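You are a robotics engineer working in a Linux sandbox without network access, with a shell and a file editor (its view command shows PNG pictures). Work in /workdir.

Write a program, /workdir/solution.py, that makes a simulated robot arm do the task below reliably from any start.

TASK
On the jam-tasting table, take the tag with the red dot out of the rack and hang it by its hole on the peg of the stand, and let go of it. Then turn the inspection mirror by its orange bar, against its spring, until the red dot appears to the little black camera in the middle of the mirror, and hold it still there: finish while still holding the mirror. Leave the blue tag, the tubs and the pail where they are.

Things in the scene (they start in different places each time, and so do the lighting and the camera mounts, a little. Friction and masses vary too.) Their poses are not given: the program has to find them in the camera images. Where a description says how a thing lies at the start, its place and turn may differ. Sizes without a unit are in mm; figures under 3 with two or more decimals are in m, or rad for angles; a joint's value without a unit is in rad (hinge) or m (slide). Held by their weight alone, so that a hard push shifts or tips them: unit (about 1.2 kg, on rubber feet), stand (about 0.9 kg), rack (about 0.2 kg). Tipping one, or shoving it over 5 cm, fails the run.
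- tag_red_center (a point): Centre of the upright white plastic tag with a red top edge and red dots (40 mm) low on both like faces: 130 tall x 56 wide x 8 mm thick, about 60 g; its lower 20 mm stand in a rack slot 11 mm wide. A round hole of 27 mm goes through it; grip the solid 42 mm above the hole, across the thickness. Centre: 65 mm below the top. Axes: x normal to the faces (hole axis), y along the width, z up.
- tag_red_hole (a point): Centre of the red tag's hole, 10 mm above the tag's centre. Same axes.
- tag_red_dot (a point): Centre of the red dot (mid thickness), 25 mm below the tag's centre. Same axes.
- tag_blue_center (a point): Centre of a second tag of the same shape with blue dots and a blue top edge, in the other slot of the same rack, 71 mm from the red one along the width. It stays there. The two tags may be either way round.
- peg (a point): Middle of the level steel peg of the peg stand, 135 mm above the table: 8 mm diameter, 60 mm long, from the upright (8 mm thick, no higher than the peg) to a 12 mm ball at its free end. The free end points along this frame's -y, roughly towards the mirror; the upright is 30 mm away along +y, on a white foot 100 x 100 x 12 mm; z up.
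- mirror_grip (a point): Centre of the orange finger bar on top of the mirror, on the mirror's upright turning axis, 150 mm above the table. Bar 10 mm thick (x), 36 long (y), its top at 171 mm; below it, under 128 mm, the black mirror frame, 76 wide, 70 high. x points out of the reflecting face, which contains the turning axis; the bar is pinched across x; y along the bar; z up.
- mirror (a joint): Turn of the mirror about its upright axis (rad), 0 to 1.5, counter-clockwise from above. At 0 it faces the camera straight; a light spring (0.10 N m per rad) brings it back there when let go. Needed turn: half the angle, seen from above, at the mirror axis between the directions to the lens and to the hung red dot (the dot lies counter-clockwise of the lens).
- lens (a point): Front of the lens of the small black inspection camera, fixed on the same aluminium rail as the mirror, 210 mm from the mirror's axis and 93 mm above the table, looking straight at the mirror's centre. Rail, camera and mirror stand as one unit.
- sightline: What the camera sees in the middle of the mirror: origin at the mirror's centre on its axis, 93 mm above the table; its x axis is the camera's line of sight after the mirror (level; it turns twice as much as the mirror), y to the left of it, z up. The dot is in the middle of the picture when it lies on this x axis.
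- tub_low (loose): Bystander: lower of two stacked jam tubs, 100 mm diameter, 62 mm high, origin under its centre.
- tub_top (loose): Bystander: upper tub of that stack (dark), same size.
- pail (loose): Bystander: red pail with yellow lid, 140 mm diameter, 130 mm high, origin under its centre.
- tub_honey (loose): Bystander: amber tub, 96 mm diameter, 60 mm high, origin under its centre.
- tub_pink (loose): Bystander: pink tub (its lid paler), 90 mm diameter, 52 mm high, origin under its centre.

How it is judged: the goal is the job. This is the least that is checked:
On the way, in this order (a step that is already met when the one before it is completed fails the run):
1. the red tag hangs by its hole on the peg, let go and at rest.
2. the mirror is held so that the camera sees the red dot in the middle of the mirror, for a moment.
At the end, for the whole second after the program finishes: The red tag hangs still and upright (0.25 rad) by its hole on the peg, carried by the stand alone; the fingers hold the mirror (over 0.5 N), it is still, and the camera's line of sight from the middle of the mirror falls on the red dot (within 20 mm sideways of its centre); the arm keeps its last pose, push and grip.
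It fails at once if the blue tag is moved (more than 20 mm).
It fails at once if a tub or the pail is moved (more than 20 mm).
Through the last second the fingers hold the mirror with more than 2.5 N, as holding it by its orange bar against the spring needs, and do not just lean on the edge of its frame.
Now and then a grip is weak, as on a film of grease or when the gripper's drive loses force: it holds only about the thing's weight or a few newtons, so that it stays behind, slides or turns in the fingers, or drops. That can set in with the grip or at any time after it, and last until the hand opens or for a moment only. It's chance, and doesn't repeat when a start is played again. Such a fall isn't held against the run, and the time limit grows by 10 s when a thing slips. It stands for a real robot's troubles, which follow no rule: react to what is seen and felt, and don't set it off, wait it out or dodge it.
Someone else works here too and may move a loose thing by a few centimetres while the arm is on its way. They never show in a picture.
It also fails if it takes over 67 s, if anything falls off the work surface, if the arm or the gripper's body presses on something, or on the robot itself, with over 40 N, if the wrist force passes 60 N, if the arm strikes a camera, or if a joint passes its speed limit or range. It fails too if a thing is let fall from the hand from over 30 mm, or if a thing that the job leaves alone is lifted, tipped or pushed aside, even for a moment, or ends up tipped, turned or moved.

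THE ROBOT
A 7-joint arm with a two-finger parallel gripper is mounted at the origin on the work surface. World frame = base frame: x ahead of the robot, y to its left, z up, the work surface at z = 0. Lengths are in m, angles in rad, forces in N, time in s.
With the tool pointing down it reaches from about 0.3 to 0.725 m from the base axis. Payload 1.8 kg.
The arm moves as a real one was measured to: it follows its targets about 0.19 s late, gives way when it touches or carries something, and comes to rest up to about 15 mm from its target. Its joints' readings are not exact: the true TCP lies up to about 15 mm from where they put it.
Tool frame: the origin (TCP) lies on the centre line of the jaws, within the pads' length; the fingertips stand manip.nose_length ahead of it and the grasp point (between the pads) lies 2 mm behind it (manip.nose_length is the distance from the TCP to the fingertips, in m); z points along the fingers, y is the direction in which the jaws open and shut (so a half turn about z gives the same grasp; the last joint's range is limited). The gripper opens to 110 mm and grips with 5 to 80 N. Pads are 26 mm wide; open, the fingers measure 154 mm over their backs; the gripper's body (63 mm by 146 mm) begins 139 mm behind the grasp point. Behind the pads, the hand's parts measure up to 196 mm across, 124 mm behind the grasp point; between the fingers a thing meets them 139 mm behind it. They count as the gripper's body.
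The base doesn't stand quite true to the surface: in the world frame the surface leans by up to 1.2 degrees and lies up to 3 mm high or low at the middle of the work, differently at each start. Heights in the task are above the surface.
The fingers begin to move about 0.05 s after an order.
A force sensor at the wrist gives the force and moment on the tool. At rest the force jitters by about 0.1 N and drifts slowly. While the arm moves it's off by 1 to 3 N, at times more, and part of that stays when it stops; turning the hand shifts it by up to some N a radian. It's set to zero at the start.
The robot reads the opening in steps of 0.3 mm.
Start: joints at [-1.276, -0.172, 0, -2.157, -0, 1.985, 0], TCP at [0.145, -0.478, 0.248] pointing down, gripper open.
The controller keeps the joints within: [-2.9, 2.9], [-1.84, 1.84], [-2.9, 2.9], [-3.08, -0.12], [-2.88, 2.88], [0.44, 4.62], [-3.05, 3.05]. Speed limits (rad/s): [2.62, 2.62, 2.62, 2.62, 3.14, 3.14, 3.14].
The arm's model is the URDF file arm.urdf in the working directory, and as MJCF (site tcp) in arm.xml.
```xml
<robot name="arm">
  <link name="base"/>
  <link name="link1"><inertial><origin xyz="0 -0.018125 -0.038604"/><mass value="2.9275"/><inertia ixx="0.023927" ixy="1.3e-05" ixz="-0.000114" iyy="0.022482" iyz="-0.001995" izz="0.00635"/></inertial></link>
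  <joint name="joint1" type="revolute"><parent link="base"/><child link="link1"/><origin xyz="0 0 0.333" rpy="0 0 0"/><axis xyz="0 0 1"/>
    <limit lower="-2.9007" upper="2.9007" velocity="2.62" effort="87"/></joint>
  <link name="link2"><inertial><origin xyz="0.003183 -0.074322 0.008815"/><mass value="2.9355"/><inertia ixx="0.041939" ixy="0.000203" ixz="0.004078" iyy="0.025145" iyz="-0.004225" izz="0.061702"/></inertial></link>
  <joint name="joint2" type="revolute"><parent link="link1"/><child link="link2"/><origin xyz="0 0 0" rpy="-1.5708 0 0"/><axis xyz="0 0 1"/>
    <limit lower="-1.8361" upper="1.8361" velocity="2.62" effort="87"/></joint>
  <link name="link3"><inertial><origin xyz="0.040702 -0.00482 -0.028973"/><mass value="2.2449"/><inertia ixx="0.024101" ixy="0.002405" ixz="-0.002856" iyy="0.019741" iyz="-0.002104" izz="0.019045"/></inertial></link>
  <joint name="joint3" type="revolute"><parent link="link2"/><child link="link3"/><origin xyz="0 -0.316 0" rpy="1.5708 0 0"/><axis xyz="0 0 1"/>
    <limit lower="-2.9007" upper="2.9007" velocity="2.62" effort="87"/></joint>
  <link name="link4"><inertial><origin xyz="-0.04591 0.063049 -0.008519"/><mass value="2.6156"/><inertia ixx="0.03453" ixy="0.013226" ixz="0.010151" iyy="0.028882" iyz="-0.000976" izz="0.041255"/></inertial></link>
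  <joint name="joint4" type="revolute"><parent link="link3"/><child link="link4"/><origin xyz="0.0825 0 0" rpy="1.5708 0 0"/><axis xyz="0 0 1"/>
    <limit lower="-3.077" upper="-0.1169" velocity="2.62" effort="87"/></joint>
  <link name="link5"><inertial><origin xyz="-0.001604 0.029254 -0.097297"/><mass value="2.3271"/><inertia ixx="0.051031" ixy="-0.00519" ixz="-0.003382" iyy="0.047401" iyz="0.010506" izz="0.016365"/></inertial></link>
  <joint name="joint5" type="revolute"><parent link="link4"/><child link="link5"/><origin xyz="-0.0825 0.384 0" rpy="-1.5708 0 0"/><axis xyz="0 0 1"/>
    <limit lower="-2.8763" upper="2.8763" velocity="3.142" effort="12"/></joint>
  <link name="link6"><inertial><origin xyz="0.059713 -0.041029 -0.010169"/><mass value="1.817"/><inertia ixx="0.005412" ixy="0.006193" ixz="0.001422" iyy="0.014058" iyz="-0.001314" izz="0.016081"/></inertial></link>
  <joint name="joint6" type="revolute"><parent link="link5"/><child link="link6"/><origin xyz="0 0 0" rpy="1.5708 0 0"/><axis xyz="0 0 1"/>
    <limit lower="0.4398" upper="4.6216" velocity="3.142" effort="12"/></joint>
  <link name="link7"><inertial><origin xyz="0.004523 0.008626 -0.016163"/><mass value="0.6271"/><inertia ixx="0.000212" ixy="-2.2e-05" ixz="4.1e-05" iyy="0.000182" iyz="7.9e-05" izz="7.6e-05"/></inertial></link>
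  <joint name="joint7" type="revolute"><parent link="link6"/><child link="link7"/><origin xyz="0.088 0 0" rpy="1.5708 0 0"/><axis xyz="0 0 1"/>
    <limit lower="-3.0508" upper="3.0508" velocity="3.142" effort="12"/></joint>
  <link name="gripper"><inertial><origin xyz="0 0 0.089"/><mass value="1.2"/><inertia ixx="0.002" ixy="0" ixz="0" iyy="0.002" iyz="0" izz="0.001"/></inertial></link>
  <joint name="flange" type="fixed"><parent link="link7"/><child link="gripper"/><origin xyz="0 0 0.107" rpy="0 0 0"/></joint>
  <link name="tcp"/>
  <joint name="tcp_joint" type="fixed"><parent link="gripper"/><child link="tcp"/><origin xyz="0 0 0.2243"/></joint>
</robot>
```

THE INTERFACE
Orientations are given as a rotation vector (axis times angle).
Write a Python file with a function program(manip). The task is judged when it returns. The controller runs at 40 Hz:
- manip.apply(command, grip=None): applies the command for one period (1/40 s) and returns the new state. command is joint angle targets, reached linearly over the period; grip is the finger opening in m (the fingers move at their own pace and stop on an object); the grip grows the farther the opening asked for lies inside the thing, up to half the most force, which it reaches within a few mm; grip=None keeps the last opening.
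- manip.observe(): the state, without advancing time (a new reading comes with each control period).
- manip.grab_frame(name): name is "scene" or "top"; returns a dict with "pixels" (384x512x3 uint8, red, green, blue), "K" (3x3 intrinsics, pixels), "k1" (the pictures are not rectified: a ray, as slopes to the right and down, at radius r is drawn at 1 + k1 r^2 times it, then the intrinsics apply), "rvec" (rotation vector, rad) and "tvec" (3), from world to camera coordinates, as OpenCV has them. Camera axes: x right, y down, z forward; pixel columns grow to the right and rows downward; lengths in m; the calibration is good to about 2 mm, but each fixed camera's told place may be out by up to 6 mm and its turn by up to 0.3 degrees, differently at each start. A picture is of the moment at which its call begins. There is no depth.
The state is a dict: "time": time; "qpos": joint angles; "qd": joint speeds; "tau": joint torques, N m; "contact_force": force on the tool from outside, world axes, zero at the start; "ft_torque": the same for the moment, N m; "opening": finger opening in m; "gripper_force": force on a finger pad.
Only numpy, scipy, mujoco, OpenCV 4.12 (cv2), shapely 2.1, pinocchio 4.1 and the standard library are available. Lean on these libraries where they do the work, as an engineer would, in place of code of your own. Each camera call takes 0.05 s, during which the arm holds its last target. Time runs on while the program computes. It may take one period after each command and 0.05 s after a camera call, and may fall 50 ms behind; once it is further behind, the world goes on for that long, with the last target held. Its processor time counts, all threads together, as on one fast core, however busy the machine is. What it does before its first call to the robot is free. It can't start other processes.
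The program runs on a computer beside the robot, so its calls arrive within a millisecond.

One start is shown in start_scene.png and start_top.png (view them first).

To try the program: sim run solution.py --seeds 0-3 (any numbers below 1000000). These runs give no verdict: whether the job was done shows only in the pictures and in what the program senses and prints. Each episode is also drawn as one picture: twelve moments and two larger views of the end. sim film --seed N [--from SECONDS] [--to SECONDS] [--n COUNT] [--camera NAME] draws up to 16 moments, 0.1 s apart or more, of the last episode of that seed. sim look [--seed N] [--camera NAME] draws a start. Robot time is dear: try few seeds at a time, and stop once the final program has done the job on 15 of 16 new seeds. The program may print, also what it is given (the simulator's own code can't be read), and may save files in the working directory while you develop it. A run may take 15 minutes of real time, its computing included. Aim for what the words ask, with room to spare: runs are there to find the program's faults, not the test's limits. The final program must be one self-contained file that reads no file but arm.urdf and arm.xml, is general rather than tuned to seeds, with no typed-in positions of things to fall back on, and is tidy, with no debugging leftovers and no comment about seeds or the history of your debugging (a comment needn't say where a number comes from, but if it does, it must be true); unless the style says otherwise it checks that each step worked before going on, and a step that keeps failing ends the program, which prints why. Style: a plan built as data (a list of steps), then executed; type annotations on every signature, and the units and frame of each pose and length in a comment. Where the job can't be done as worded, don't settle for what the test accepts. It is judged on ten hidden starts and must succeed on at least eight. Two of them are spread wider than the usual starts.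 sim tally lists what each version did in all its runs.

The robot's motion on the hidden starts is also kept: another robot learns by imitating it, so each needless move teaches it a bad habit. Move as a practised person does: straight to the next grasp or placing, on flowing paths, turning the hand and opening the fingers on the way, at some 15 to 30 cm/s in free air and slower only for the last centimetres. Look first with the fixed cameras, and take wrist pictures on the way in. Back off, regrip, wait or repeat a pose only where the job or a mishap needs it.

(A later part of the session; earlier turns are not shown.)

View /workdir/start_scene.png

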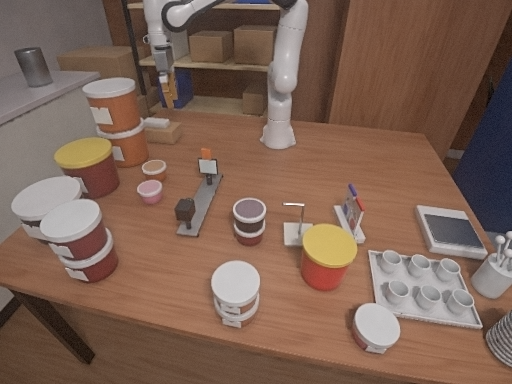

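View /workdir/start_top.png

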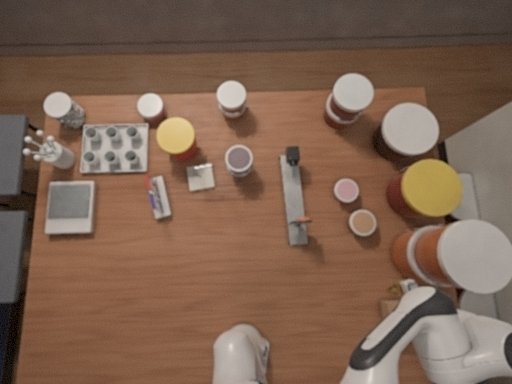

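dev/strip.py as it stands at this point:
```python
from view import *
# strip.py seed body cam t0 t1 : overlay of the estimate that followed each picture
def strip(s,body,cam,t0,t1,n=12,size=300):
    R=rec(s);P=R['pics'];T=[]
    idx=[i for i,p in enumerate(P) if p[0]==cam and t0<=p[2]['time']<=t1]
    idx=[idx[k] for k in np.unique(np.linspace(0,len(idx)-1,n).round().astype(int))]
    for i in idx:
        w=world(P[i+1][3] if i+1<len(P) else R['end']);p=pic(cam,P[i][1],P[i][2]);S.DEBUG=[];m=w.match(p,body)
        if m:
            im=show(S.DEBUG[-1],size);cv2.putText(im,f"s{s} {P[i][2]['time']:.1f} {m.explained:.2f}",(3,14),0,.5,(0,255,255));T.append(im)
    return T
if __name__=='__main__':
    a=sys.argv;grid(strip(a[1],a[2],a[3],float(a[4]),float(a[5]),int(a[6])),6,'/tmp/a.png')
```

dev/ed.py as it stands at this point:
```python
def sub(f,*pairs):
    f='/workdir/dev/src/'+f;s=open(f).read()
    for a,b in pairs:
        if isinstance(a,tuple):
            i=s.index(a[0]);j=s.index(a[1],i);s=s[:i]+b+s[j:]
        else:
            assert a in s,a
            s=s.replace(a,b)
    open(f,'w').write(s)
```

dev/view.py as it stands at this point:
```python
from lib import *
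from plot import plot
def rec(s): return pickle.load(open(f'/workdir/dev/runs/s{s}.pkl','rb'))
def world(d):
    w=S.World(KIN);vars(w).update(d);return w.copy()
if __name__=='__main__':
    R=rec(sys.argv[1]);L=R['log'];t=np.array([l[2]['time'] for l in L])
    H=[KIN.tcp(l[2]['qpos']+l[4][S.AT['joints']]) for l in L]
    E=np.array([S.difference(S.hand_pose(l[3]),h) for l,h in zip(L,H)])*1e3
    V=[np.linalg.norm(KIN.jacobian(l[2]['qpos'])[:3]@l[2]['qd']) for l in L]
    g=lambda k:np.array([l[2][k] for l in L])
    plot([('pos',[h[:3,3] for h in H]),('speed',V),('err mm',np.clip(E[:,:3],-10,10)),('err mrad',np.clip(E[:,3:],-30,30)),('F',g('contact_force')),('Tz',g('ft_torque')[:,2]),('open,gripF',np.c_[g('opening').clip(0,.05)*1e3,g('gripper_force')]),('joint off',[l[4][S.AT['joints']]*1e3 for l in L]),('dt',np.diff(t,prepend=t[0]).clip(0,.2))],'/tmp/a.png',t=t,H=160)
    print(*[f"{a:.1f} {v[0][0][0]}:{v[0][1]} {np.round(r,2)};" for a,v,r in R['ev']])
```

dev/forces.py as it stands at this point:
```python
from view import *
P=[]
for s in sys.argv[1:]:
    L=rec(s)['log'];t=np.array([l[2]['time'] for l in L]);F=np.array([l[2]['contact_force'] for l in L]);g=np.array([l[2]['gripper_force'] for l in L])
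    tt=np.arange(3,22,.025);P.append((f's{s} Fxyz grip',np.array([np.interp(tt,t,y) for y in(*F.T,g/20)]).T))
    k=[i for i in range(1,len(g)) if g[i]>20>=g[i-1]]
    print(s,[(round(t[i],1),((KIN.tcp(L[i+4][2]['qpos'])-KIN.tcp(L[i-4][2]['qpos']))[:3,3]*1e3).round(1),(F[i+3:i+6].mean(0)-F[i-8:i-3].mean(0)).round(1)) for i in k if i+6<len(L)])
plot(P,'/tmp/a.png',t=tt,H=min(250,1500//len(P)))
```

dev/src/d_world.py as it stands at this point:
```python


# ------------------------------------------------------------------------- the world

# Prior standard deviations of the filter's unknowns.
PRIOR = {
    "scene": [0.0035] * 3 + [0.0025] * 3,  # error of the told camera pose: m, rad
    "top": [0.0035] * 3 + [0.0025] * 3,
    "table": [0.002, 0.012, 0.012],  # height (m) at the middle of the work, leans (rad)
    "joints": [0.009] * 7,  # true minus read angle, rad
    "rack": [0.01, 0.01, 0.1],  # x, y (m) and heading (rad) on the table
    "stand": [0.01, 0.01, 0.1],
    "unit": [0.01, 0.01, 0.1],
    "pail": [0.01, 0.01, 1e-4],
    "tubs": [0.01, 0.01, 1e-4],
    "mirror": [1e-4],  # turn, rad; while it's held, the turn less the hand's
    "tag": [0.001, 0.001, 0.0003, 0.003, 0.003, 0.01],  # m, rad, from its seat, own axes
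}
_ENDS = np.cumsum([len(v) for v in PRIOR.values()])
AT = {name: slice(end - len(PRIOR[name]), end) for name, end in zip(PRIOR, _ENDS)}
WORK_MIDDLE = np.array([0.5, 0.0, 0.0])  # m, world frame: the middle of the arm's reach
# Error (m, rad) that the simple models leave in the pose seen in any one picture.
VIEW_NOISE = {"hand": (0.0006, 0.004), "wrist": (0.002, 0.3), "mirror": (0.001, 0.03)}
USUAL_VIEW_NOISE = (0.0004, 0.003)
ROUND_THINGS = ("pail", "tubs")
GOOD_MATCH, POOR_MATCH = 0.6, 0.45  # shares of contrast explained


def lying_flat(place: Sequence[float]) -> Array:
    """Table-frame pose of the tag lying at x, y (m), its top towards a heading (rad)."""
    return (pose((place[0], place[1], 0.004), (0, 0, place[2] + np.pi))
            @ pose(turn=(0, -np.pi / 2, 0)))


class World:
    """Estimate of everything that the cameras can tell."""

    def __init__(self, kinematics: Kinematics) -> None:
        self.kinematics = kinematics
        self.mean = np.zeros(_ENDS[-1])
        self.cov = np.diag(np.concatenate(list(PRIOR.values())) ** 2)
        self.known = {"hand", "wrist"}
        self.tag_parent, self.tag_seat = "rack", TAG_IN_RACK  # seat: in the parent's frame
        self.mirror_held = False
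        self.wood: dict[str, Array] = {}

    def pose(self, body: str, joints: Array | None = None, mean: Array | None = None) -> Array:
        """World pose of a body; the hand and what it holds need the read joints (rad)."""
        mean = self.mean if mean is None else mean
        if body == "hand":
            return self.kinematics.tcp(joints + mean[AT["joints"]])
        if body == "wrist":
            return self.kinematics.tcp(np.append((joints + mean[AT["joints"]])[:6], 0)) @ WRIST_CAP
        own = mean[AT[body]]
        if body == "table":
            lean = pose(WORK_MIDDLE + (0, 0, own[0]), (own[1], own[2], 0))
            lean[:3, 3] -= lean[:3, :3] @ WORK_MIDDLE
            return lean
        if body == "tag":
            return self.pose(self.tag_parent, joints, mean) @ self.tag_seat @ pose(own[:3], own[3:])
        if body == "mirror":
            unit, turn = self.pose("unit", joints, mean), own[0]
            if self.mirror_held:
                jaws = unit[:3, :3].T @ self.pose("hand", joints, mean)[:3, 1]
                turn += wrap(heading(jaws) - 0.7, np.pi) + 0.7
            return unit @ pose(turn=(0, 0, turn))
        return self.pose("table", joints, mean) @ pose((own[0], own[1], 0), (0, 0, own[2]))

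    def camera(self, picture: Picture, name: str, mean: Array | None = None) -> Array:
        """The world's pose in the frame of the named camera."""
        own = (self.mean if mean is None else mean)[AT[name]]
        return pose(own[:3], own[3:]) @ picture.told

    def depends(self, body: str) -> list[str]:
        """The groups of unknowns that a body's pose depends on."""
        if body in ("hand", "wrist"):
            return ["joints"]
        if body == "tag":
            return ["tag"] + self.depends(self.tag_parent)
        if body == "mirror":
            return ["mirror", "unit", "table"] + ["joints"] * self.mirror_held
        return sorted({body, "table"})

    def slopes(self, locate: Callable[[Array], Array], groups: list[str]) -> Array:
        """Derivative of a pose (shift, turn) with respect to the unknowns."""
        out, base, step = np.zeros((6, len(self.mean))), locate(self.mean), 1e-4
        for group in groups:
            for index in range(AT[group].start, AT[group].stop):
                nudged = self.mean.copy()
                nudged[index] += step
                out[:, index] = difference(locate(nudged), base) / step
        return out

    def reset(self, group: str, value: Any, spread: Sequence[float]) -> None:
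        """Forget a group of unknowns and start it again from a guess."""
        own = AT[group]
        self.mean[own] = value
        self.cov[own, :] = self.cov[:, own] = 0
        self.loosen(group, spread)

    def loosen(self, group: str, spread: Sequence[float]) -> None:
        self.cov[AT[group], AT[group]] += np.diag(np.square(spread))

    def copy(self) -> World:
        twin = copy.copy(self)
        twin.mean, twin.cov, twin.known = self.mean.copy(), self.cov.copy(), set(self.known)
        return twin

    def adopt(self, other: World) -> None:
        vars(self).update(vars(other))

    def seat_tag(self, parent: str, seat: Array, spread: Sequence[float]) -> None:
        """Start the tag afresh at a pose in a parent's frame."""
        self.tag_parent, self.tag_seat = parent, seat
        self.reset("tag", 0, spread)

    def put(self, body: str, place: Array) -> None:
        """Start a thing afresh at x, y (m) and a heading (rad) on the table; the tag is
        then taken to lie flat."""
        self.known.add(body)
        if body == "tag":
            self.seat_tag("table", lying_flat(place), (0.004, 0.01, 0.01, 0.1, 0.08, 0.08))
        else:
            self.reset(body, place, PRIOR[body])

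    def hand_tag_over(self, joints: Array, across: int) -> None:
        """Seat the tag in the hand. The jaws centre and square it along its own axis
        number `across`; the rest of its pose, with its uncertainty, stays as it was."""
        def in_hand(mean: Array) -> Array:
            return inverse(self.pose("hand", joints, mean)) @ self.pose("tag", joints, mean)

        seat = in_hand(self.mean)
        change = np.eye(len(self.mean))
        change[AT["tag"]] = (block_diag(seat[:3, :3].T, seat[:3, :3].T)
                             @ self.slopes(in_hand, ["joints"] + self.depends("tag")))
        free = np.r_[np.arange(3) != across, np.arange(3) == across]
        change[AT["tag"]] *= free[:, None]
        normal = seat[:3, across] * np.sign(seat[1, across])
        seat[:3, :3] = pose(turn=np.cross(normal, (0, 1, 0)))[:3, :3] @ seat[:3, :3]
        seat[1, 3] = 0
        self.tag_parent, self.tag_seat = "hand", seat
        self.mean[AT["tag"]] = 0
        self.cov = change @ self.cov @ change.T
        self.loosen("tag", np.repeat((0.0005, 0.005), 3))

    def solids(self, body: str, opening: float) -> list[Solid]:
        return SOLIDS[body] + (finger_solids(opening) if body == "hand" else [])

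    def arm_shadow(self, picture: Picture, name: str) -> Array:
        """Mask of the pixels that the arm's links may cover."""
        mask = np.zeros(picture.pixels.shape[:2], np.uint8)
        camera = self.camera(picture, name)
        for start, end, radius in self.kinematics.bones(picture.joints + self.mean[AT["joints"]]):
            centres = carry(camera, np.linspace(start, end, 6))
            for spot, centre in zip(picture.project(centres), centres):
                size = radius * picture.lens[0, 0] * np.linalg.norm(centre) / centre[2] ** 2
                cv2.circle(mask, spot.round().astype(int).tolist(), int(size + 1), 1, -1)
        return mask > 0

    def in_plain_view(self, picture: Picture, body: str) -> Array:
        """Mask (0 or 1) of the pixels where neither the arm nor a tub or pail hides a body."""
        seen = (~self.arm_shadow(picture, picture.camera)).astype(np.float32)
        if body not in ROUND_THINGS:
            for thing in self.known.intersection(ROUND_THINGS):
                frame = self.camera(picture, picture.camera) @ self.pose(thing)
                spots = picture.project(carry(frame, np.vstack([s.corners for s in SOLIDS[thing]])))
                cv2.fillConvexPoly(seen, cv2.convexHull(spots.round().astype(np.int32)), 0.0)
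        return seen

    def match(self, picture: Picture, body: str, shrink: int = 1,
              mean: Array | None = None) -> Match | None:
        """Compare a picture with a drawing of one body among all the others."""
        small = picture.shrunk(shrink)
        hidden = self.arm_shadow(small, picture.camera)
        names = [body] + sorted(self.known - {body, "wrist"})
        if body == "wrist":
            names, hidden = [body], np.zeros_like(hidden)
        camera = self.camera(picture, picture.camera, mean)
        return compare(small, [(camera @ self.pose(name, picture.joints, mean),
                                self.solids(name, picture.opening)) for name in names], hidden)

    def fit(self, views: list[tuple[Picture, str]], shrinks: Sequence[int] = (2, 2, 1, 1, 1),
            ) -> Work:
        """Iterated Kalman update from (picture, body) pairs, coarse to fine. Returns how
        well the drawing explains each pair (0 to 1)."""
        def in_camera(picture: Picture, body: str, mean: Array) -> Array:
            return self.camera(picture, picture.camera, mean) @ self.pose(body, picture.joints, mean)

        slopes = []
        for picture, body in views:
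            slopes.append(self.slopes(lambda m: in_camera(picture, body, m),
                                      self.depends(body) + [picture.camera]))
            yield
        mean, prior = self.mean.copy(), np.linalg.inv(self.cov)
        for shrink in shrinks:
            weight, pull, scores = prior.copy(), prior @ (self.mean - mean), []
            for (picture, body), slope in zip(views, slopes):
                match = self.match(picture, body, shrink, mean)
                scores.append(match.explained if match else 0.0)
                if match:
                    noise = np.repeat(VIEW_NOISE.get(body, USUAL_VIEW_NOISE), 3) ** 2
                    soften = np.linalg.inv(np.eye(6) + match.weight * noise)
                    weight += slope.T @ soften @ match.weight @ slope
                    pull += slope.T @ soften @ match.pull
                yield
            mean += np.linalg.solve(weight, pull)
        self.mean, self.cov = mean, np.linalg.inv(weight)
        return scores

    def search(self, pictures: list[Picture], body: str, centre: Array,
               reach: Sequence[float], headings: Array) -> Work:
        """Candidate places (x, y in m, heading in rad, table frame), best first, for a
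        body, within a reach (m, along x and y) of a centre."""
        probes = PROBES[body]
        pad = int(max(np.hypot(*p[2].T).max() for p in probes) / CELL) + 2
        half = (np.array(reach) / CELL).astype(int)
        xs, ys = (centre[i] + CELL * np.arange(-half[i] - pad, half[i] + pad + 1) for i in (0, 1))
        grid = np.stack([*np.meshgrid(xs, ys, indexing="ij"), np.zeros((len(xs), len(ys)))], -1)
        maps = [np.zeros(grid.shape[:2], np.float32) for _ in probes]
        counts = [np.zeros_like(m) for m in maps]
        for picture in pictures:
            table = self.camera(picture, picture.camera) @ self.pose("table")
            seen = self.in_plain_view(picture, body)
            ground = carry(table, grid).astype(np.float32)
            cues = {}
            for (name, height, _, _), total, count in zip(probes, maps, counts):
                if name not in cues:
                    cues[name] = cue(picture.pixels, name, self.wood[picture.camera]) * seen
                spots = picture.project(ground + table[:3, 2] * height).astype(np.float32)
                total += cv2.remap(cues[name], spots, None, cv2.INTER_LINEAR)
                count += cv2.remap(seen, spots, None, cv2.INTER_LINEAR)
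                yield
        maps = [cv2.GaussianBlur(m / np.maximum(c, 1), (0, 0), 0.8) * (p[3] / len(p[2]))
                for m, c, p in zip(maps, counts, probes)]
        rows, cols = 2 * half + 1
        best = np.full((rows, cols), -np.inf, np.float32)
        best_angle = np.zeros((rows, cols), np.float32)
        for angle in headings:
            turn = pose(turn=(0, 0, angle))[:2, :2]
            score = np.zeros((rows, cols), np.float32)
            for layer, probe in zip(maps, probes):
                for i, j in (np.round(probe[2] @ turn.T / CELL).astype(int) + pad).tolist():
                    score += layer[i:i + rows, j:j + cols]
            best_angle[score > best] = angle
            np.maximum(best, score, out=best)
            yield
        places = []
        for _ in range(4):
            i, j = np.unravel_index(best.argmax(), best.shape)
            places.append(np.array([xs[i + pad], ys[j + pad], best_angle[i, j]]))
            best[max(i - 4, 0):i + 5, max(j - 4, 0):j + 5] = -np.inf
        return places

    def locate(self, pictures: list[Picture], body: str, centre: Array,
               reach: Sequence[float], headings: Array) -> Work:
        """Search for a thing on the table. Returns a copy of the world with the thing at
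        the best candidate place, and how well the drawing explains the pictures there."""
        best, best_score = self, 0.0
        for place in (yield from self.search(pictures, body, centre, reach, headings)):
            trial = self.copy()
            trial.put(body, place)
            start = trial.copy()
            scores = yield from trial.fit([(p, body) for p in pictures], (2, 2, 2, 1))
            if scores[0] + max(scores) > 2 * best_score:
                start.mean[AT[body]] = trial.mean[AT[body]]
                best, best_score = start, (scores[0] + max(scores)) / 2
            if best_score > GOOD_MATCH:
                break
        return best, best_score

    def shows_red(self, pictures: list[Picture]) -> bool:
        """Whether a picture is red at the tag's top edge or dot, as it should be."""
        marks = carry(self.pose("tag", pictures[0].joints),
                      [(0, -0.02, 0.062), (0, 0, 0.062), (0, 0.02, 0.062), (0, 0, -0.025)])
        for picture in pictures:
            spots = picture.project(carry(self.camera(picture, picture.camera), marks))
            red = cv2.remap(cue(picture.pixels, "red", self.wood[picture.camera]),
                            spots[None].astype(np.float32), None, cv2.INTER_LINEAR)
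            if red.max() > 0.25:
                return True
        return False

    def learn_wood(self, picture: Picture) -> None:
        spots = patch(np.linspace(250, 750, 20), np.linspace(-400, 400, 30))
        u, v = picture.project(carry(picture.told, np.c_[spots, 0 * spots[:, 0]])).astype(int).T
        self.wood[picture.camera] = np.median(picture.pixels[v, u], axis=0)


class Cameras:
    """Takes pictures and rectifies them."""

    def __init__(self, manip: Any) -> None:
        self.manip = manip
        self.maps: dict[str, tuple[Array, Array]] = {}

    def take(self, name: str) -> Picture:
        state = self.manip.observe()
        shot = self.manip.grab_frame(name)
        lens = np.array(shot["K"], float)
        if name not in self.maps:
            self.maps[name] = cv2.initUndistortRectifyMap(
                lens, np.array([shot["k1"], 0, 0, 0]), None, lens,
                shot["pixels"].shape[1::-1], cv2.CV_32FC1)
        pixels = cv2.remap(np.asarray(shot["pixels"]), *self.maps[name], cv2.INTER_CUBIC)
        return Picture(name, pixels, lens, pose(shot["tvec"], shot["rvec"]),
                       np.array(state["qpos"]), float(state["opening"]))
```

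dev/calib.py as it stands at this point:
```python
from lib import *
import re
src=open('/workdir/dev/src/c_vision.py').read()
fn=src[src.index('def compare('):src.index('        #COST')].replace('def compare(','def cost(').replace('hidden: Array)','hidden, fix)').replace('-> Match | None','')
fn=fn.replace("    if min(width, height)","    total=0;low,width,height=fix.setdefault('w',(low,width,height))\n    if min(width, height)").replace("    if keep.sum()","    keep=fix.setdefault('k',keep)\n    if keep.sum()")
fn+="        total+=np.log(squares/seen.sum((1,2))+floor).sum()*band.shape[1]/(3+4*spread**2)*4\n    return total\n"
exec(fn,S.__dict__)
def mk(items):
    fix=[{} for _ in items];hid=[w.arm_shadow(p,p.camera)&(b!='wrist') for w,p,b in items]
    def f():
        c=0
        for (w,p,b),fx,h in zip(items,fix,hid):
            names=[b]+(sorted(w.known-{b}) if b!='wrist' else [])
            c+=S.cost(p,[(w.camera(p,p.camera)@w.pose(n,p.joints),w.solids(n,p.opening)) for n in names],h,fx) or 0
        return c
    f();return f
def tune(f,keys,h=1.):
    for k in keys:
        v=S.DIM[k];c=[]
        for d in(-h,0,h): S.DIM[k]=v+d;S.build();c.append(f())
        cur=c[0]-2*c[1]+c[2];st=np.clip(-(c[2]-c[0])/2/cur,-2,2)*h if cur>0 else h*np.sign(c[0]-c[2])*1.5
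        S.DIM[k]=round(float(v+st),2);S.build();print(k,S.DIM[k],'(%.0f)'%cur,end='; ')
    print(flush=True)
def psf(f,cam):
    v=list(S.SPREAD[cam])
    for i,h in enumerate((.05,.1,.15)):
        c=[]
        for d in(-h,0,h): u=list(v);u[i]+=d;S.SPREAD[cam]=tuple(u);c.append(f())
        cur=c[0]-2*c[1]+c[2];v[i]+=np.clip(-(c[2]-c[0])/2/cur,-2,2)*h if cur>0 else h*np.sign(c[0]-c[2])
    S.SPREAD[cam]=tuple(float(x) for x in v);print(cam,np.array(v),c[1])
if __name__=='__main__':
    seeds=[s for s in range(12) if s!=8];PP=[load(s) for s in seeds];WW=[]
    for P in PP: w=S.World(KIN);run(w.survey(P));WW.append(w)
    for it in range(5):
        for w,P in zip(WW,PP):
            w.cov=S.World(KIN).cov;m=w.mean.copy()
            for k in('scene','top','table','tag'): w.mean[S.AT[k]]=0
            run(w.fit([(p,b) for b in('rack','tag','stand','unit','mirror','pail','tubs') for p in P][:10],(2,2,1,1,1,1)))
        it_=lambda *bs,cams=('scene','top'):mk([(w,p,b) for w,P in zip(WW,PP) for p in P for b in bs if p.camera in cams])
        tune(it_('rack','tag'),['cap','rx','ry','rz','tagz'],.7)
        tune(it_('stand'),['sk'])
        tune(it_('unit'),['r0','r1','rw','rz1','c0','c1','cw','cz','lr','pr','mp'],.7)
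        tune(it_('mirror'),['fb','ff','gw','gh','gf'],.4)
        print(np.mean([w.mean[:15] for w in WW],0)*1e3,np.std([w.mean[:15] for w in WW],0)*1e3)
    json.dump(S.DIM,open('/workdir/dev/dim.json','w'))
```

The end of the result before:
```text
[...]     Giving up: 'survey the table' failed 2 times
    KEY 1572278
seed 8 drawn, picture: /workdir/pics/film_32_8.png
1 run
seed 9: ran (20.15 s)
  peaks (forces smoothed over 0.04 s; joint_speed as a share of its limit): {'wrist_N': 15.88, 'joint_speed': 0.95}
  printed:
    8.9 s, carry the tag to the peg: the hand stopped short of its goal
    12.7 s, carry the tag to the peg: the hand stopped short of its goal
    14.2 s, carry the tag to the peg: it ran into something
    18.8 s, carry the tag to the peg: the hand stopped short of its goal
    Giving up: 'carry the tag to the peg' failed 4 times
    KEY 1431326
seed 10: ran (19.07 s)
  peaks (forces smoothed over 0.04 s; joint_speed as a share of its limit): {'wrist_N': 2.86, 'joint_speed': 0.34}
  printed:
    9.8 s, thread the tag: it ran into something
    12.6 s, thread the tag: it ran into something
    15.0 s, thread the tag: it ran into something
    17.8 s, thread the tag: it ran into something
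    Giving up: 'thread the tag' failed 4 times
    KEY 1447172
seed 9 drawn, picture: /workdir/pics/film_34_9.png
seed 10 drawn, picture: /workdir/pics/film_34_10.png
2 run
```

```bash
cd /workdir; python - <<'E'
import sys;sys.path.insert(0,'dev')
from strip import *
def wide(s,t0,t1,n):
    R=rec(s);P=R['pics'];T=[]
    idx=[i for i,p in enumerate(P[:-1]) if p[0]=='scene' and t0<=p[2]['time']<=t1][:n]
    for i in idx:
        w=world(P[i+1][3]);p=pic('scene',P[i][1],P[i][2]);C=w.camera(p,'scene');c=p.project(S.carry(C@w.pose('hand',p.joints),(0,0,.04)));k=4
        A=np.array([[k,0,150-k*c[0]],[0,k,150-k*c[1]]]);im=cv2.warpAffine(np.ascontiguousarray(p.pixels[:,:,::-1]),A,(300,300),flags=cv2.INTER_CUBIC)
        for u in p.project(S.carry(C@w.pose('tag',p.joints),S.box((0,.1),(-28,28),(-65,65)).corners)):cv2.circle(im,(A@np.r_[u,1]).astype(int).tolist(),2,(0,255,0),-1)
        m=w.match(p,'tag');cv2.putText(im,f"{P[i][2]['time']:.1f} {m.explained if m else 0:.2f}",(3,14),0,.5,(0,255,255));T.append(im)
        print(s,round(P[i][2]['time'],1),(S.inverse(w.pose('hand',p.joints))@w.pose('tag',p.joints))[:3,[2,3]].T.round(3).tolist())
    return T
grid(wide(9,6,12,12)+wide(10,6,12,12),6,'/tmp/a.png')
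p=load(8);w=S.World(KIN);[w.learn_wood(q) for q in p]
cv2.imwrite('/tmp/b.png',np.vstack([np.hstack([q.pixels[:,:,::-1]]+[cv2.cvtColor((S.cue(q.pixels,c,w.wood[q.camera])*255).astype(np.uint8),8) for c in('grey','dark','red')]) for q in p]))
E
```

View /tmp/a.png

View /tmp/b.png

```text
9 6.2 [[0.018, -0.0, -1.0], [-0.005, -0.0, 0.055]]
9 6.7 [[0.022, -0.0, -1.0], [-0.005, -0.0, 0.054]]
9 7.2 [[0.021, -0.0, -1.0], [-0.005, -0.0, 0.054]]
9 7.5 [[0.306, -0.0, -0.952], [-0.029, -0.0, 0.074]]
9 8.0 [[0.286, -0.0, -0.958], [-0.03, -0.0, 0.075]]
9 8.2 [[0.764, -0.0, -0.646], [-0.066, -0.0, 0.046]]
9 8.6 [[0.715, -0.0, -0.699], [-0.07, -0.0, 0.054]]
9 8.8 [[0.715, -0.0, -0.699], [-0.07, -0.0, 0.054]]
9 9.3 [[0.663, -0.0, -0.749], [-0.075, -0.001, 0.059]]
9 9.8 [[0.833, -0.0, -0.554], [-0.114, -0.001, 0.054]]
9 10.3 [[0.937, 0.0, -0.349], [-0.124, -0.001, 0.035]]
9 10.8 [[0.957, 0.0, -0.29], [-0.115, -0.001, 0.029]]
10 6.3 [[-0.002, -0.001, -1.0], [0.002, -0.0, 0.048]]
10 6.8 [[-0.003, -0.003, -1.0], [0.001, -0.0, 0.048]]
10 7.2 [[-0.002, -0.004, -1.0], [0.001, -0.0, 0.048]]
10 7.7 [[-0.0, -0.002, -1.0], [0.001, -0.0, 0.048]]
10 8.0 [[0.22, -0.002, -0.975], [-0.015, -0.0, 0.053]]
10 8.4 [[0.086, -0.003, -0.996], [-0.016, 0.0, 0.061]]
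10 8.7 [[0.085, -0.003, -0.996], [-0.016, 0.0, 0.061]]
10 8.9 [[0.083, -0.003, -0.997], [-0.016, 0.0, 0.06]]
10 9.2 [[0.071, -0.003, -0.997], [-0.017, 0.0, 0.061]]
10 9.5 [[0.07, -0.003, -0.998], [-0.017, 0.0, 0.061]]
10 10.5 [[0.07, -0.003, -0.998], [-0.017, 0.0, 0.061]]
10 11.9 [[0.058, -0.003, -0.998], [-0.018, 0.001, 0.062]]
```

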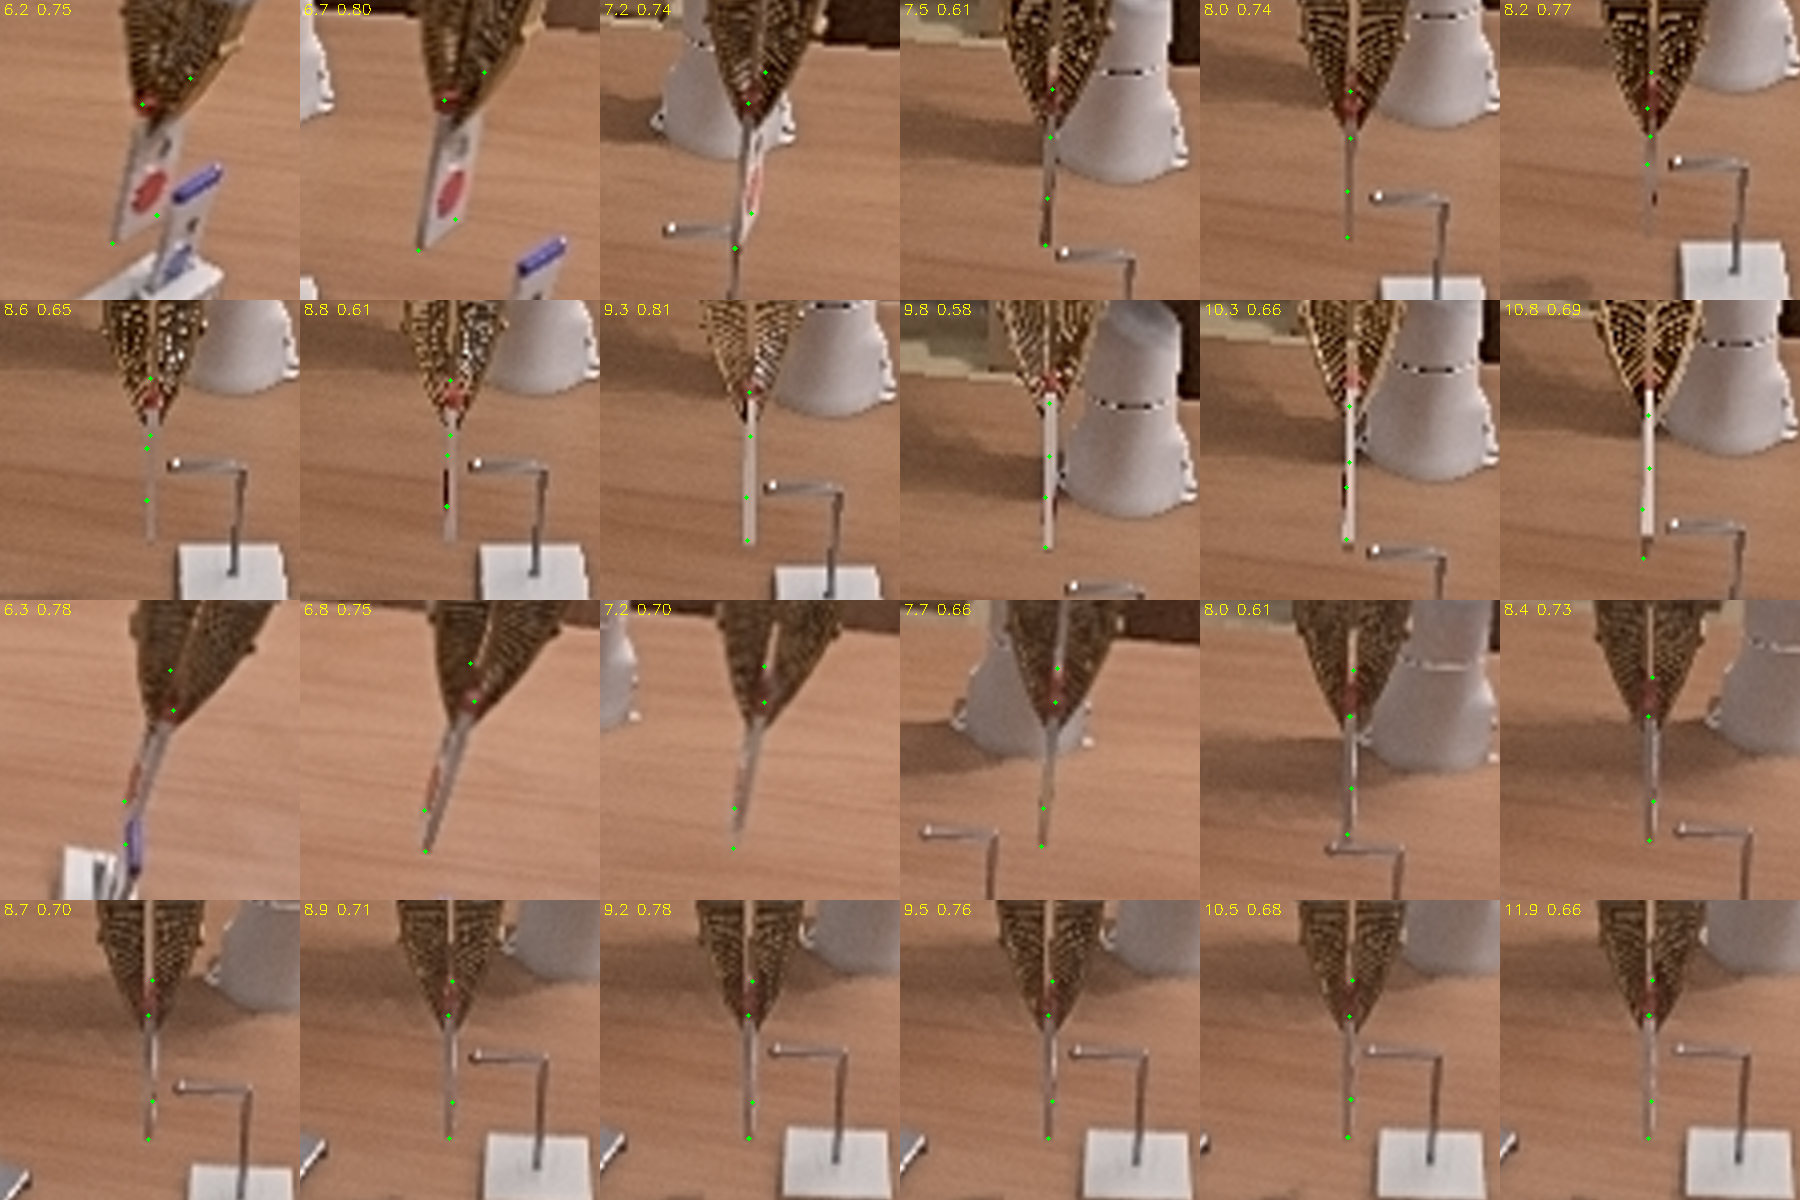

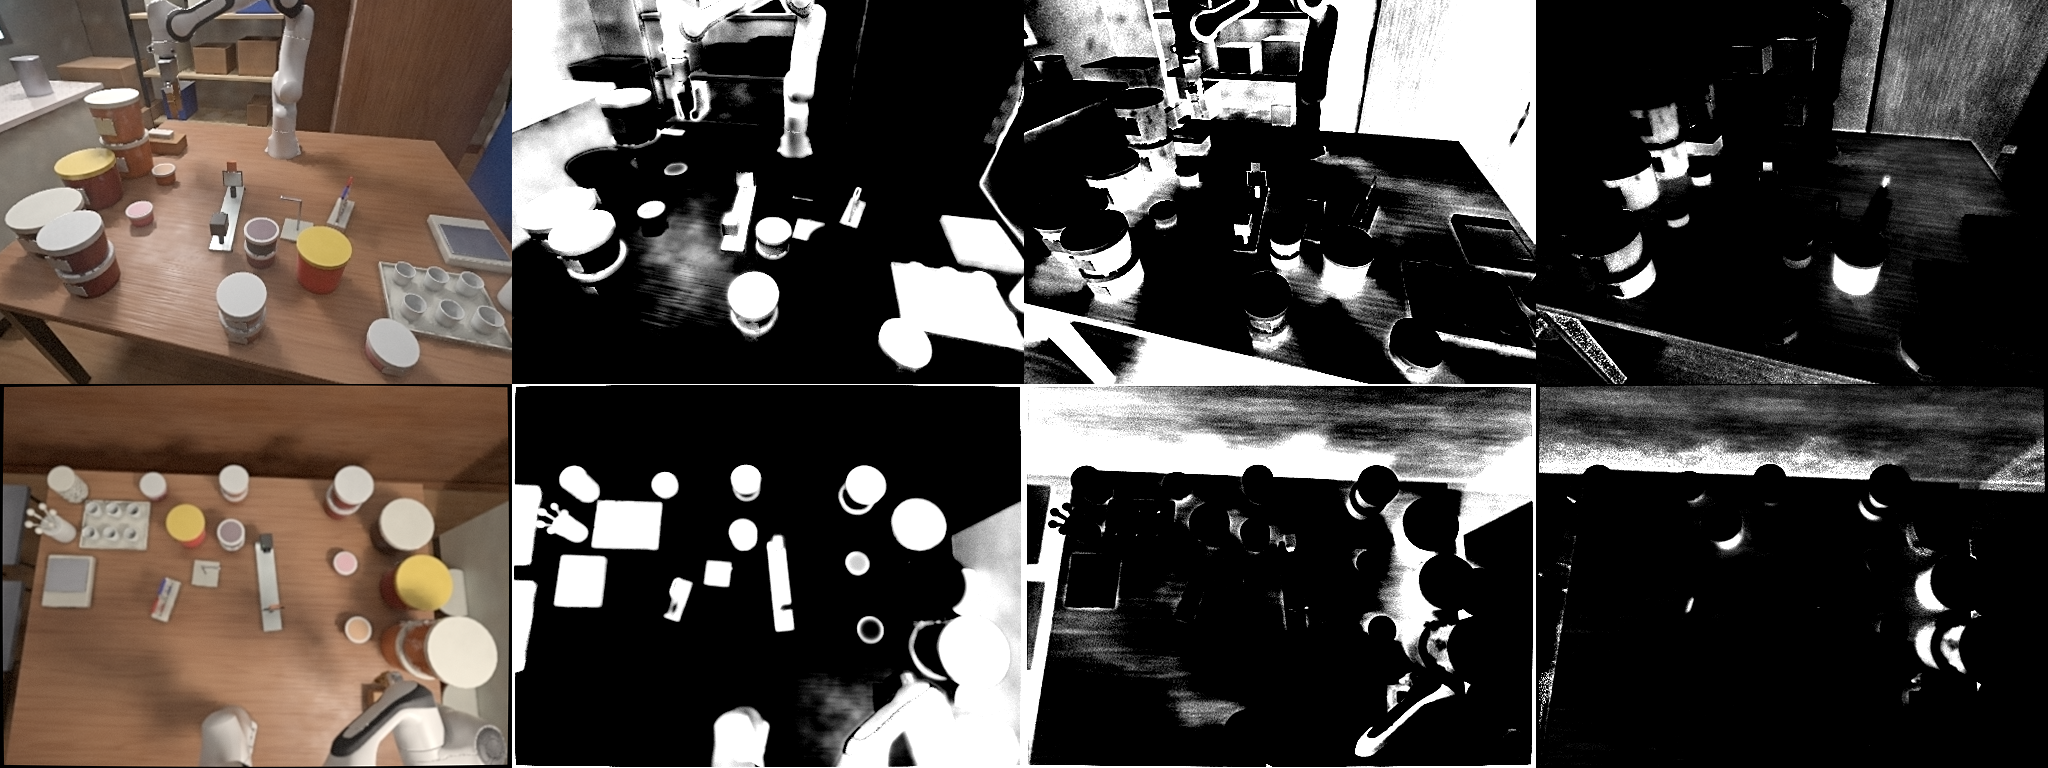

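```bash
cd /workdir; python - <<'E'
import sys;sys.path.insert(0,'dev')
from ed import sub
sub('d_world.py',(('    def shows_red','    def learn_wood'),'''    def redness(self, picture: Picture) -> float:
        """How well the picture's pure red (not brown or white) falls on the tag's visible
        top edge and dot: a matched filter, in grey levels."""
        camera = self.camera(picture, picture.camera)
        frames = {name: camera @ self.pose(name, picture.joints) for name in self.known - {"wrist"}}
        tag = frames.pop("tag")
        plate, edge, dot, _ = SOLIDS["tag"]
        spots = picture.project(carry(tag, np.vstack([edge.corners, dot.corners])))
        low = np.maximum(spots.min(0) - 5, 0).astype(int)
        high = np.minimum(spots.max(0) + 6, picture.pixels.shape[1::-1]).astype(int)
        if (high <= low).any():
            return 0.0
        others = [(frame, self.solids(name, picture.opening)) for name, frame in frames.items()]
        _, _, marks = draw(picture, Window(*low, *(high - low)), [(tag, [edge, dot]), (tag, [plate]), *others])
        marks = cv2.resize(marks.astype(np.float32), (high - low).tolist(), interpolation=cv2.INTER_AREA)
        marks = cv2.GaussianBlur(marks, (0, 0), SPREAD[picture.camera][1])
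        red = np.maximum(picture.pixels[low[1]:high[1], low[0]:high[0]] @ PURE_RED, 0)
        return float((marks * red).sum() / (np.linalg.norm(marks) + 0.1))

'''))
sub('c_vision.py',('SLOPE =','PURE_RED = np.array([1.0, -2.6, 1.6])  # RGB weights that cancel both wood and white\nSLOPE ='))
E
cat > dev/t5.py <<'E'
from view import *
sl=np.arange(-15,16,1.5)
for s in(0,1,2,3,4,10,9):
    R=rec(s);P=[p for p in R['pics'] if p[0]=='scene' and p[3]['tag_parent']=='hand'][:14];o=[]
    first=P[0][3]
    for n,f,st,wd in P:
        w=world(wd);w.tag_seat=first['tag_seat'];w.mean[S.AT['tag']]=0;p=pic(n,f,st);y=[];t0=time.process_time()
        for d in sl: w.mean[S.AT['tag']][2]=-d*1e-3;y.append(w.redness(p))
        w.mean[S.AT['tag']]=0;T=w.camera(p,n)@w.pose('tag',p.joints);ob=abs(T[:3,0]@T[:3,3])/np.linalg.norm(T[:3,3]);y=np.array(y)
        o.append(f"{ob:.2f}:{sl[y.argmax()]:+.0f}({y.max():.0f},{y[10]/y.max():.2f})")
    print(s,*o,round(time.process_time()-t0,3))
E
OMP_NUM_THREADS=1 python dev/t5.py
```

```text
0 0.38:+0(353,1.00) 0.38:+2(385,1.00) 0.33:+2(280,1.00) 0.27:+3(210,0.99) 0.19:+4(131,0.97) 0.14:+4(128,0.97) 0.13:-2(98,1.00) 0.12:+3(110,0.98) 0.13:+4(93,0.98) 0.13:+2(134,0.99) 0.032
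1 0.50:+0(328,1.00) 0.52:+0(431,1.00) 0.45:+0(387,1.00) 0.24:-2(230,1.00) 0.06:-2(176,1.00) 0.00:-2(210,1.00) 0.01:-3(173,0.99) 0.01:+0(205,1.00) 0.01:-2(203,1.00) 0.00:+2(204,1.00) 0.03:-3(165,0.99) 0.05:-3(130,1.00) 0.05:-2(196,1.00) 0.037
2 0.39:+4(399,0.99) 0.39:+2(523,1.00) 0.30:+2(466,0.99) 0.26:+2(466,1.00) 0.24:+2(386,1.00) 0.24:+3(312,0.99) 0.23:+2(302,1.00) 0.20:+2(286,1.00) 0.19:+3(258,0.99) 0.19:+3(270,0.99) 0.037
3 0.10:+15(207,0.77) 0.11:+4(163,0.94) 0.02:+4(172,0.94) 0.21:+0(235,1.00) 0.27:+2(280,1.00) 0.28:+2(300,1.00) 0.26:+2(256,1.00) 0.26:+2(260,1.00) 0.26:+2(258,1.00) 0.24:+2(253,0.99) 0.22:+2(243,0.99) 0.21:+2(227,0.99) 0.21:+3(230,0.98) 0.035
4 0.17:+9(196,0.94) 0.18:+2(214,1.00) 0.13:-2(191,1.00) 0.11:+2(143,1.00) 0.27:+0(219,1.00) 0.30:+0(252,1.00) 0.29:+2(243,1.00) 0.29:+2(211,1.00) 0.29:+3(220,0.99) 0.29:+3(233,1.00) 0.27:+3(190,0.98) 0.25:+3(195,0.99) 0.25:+2(205,0.99) 0.25:+3(196,0.99) 0.035
10 0.16:+10(201,0.90) 0.17:+6(189,0.97) 0.15:-2(182,1.00) 0.09:-4(116,0.98) 0.02:-3(159,0.98) 0.03:-2(146,1.00) 0.05:-4(153,0.99) 0.05:-2(147,0.99) 0.05:+0(125,1.00) 0.05:-2(126,0.99) 0.05:+2(121,1.00) 0.04:+0(100,1.00) 0.04:+2(150,1.00) 0.03:+0(117,1.00) 0.031
9 0.40:+4(392,0.98) 0.42:+3(491,0.99) 0.37:+3(505,0.99) 0.16:+3(205,1.00) 0.01:+0(106,1.00) 0.02:+4(161,0.98) 0.02:-3(148,1.00) 0.02:+6(127,0.89) 0.02:+3(187,0.97) 0.03:+3(107,0.94) 0.02:+4(139,0.87) 0.02:+4(159,0.89) 0.04:+9(93,0.71) 0.08:+10(176,0.84) 0.03
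```

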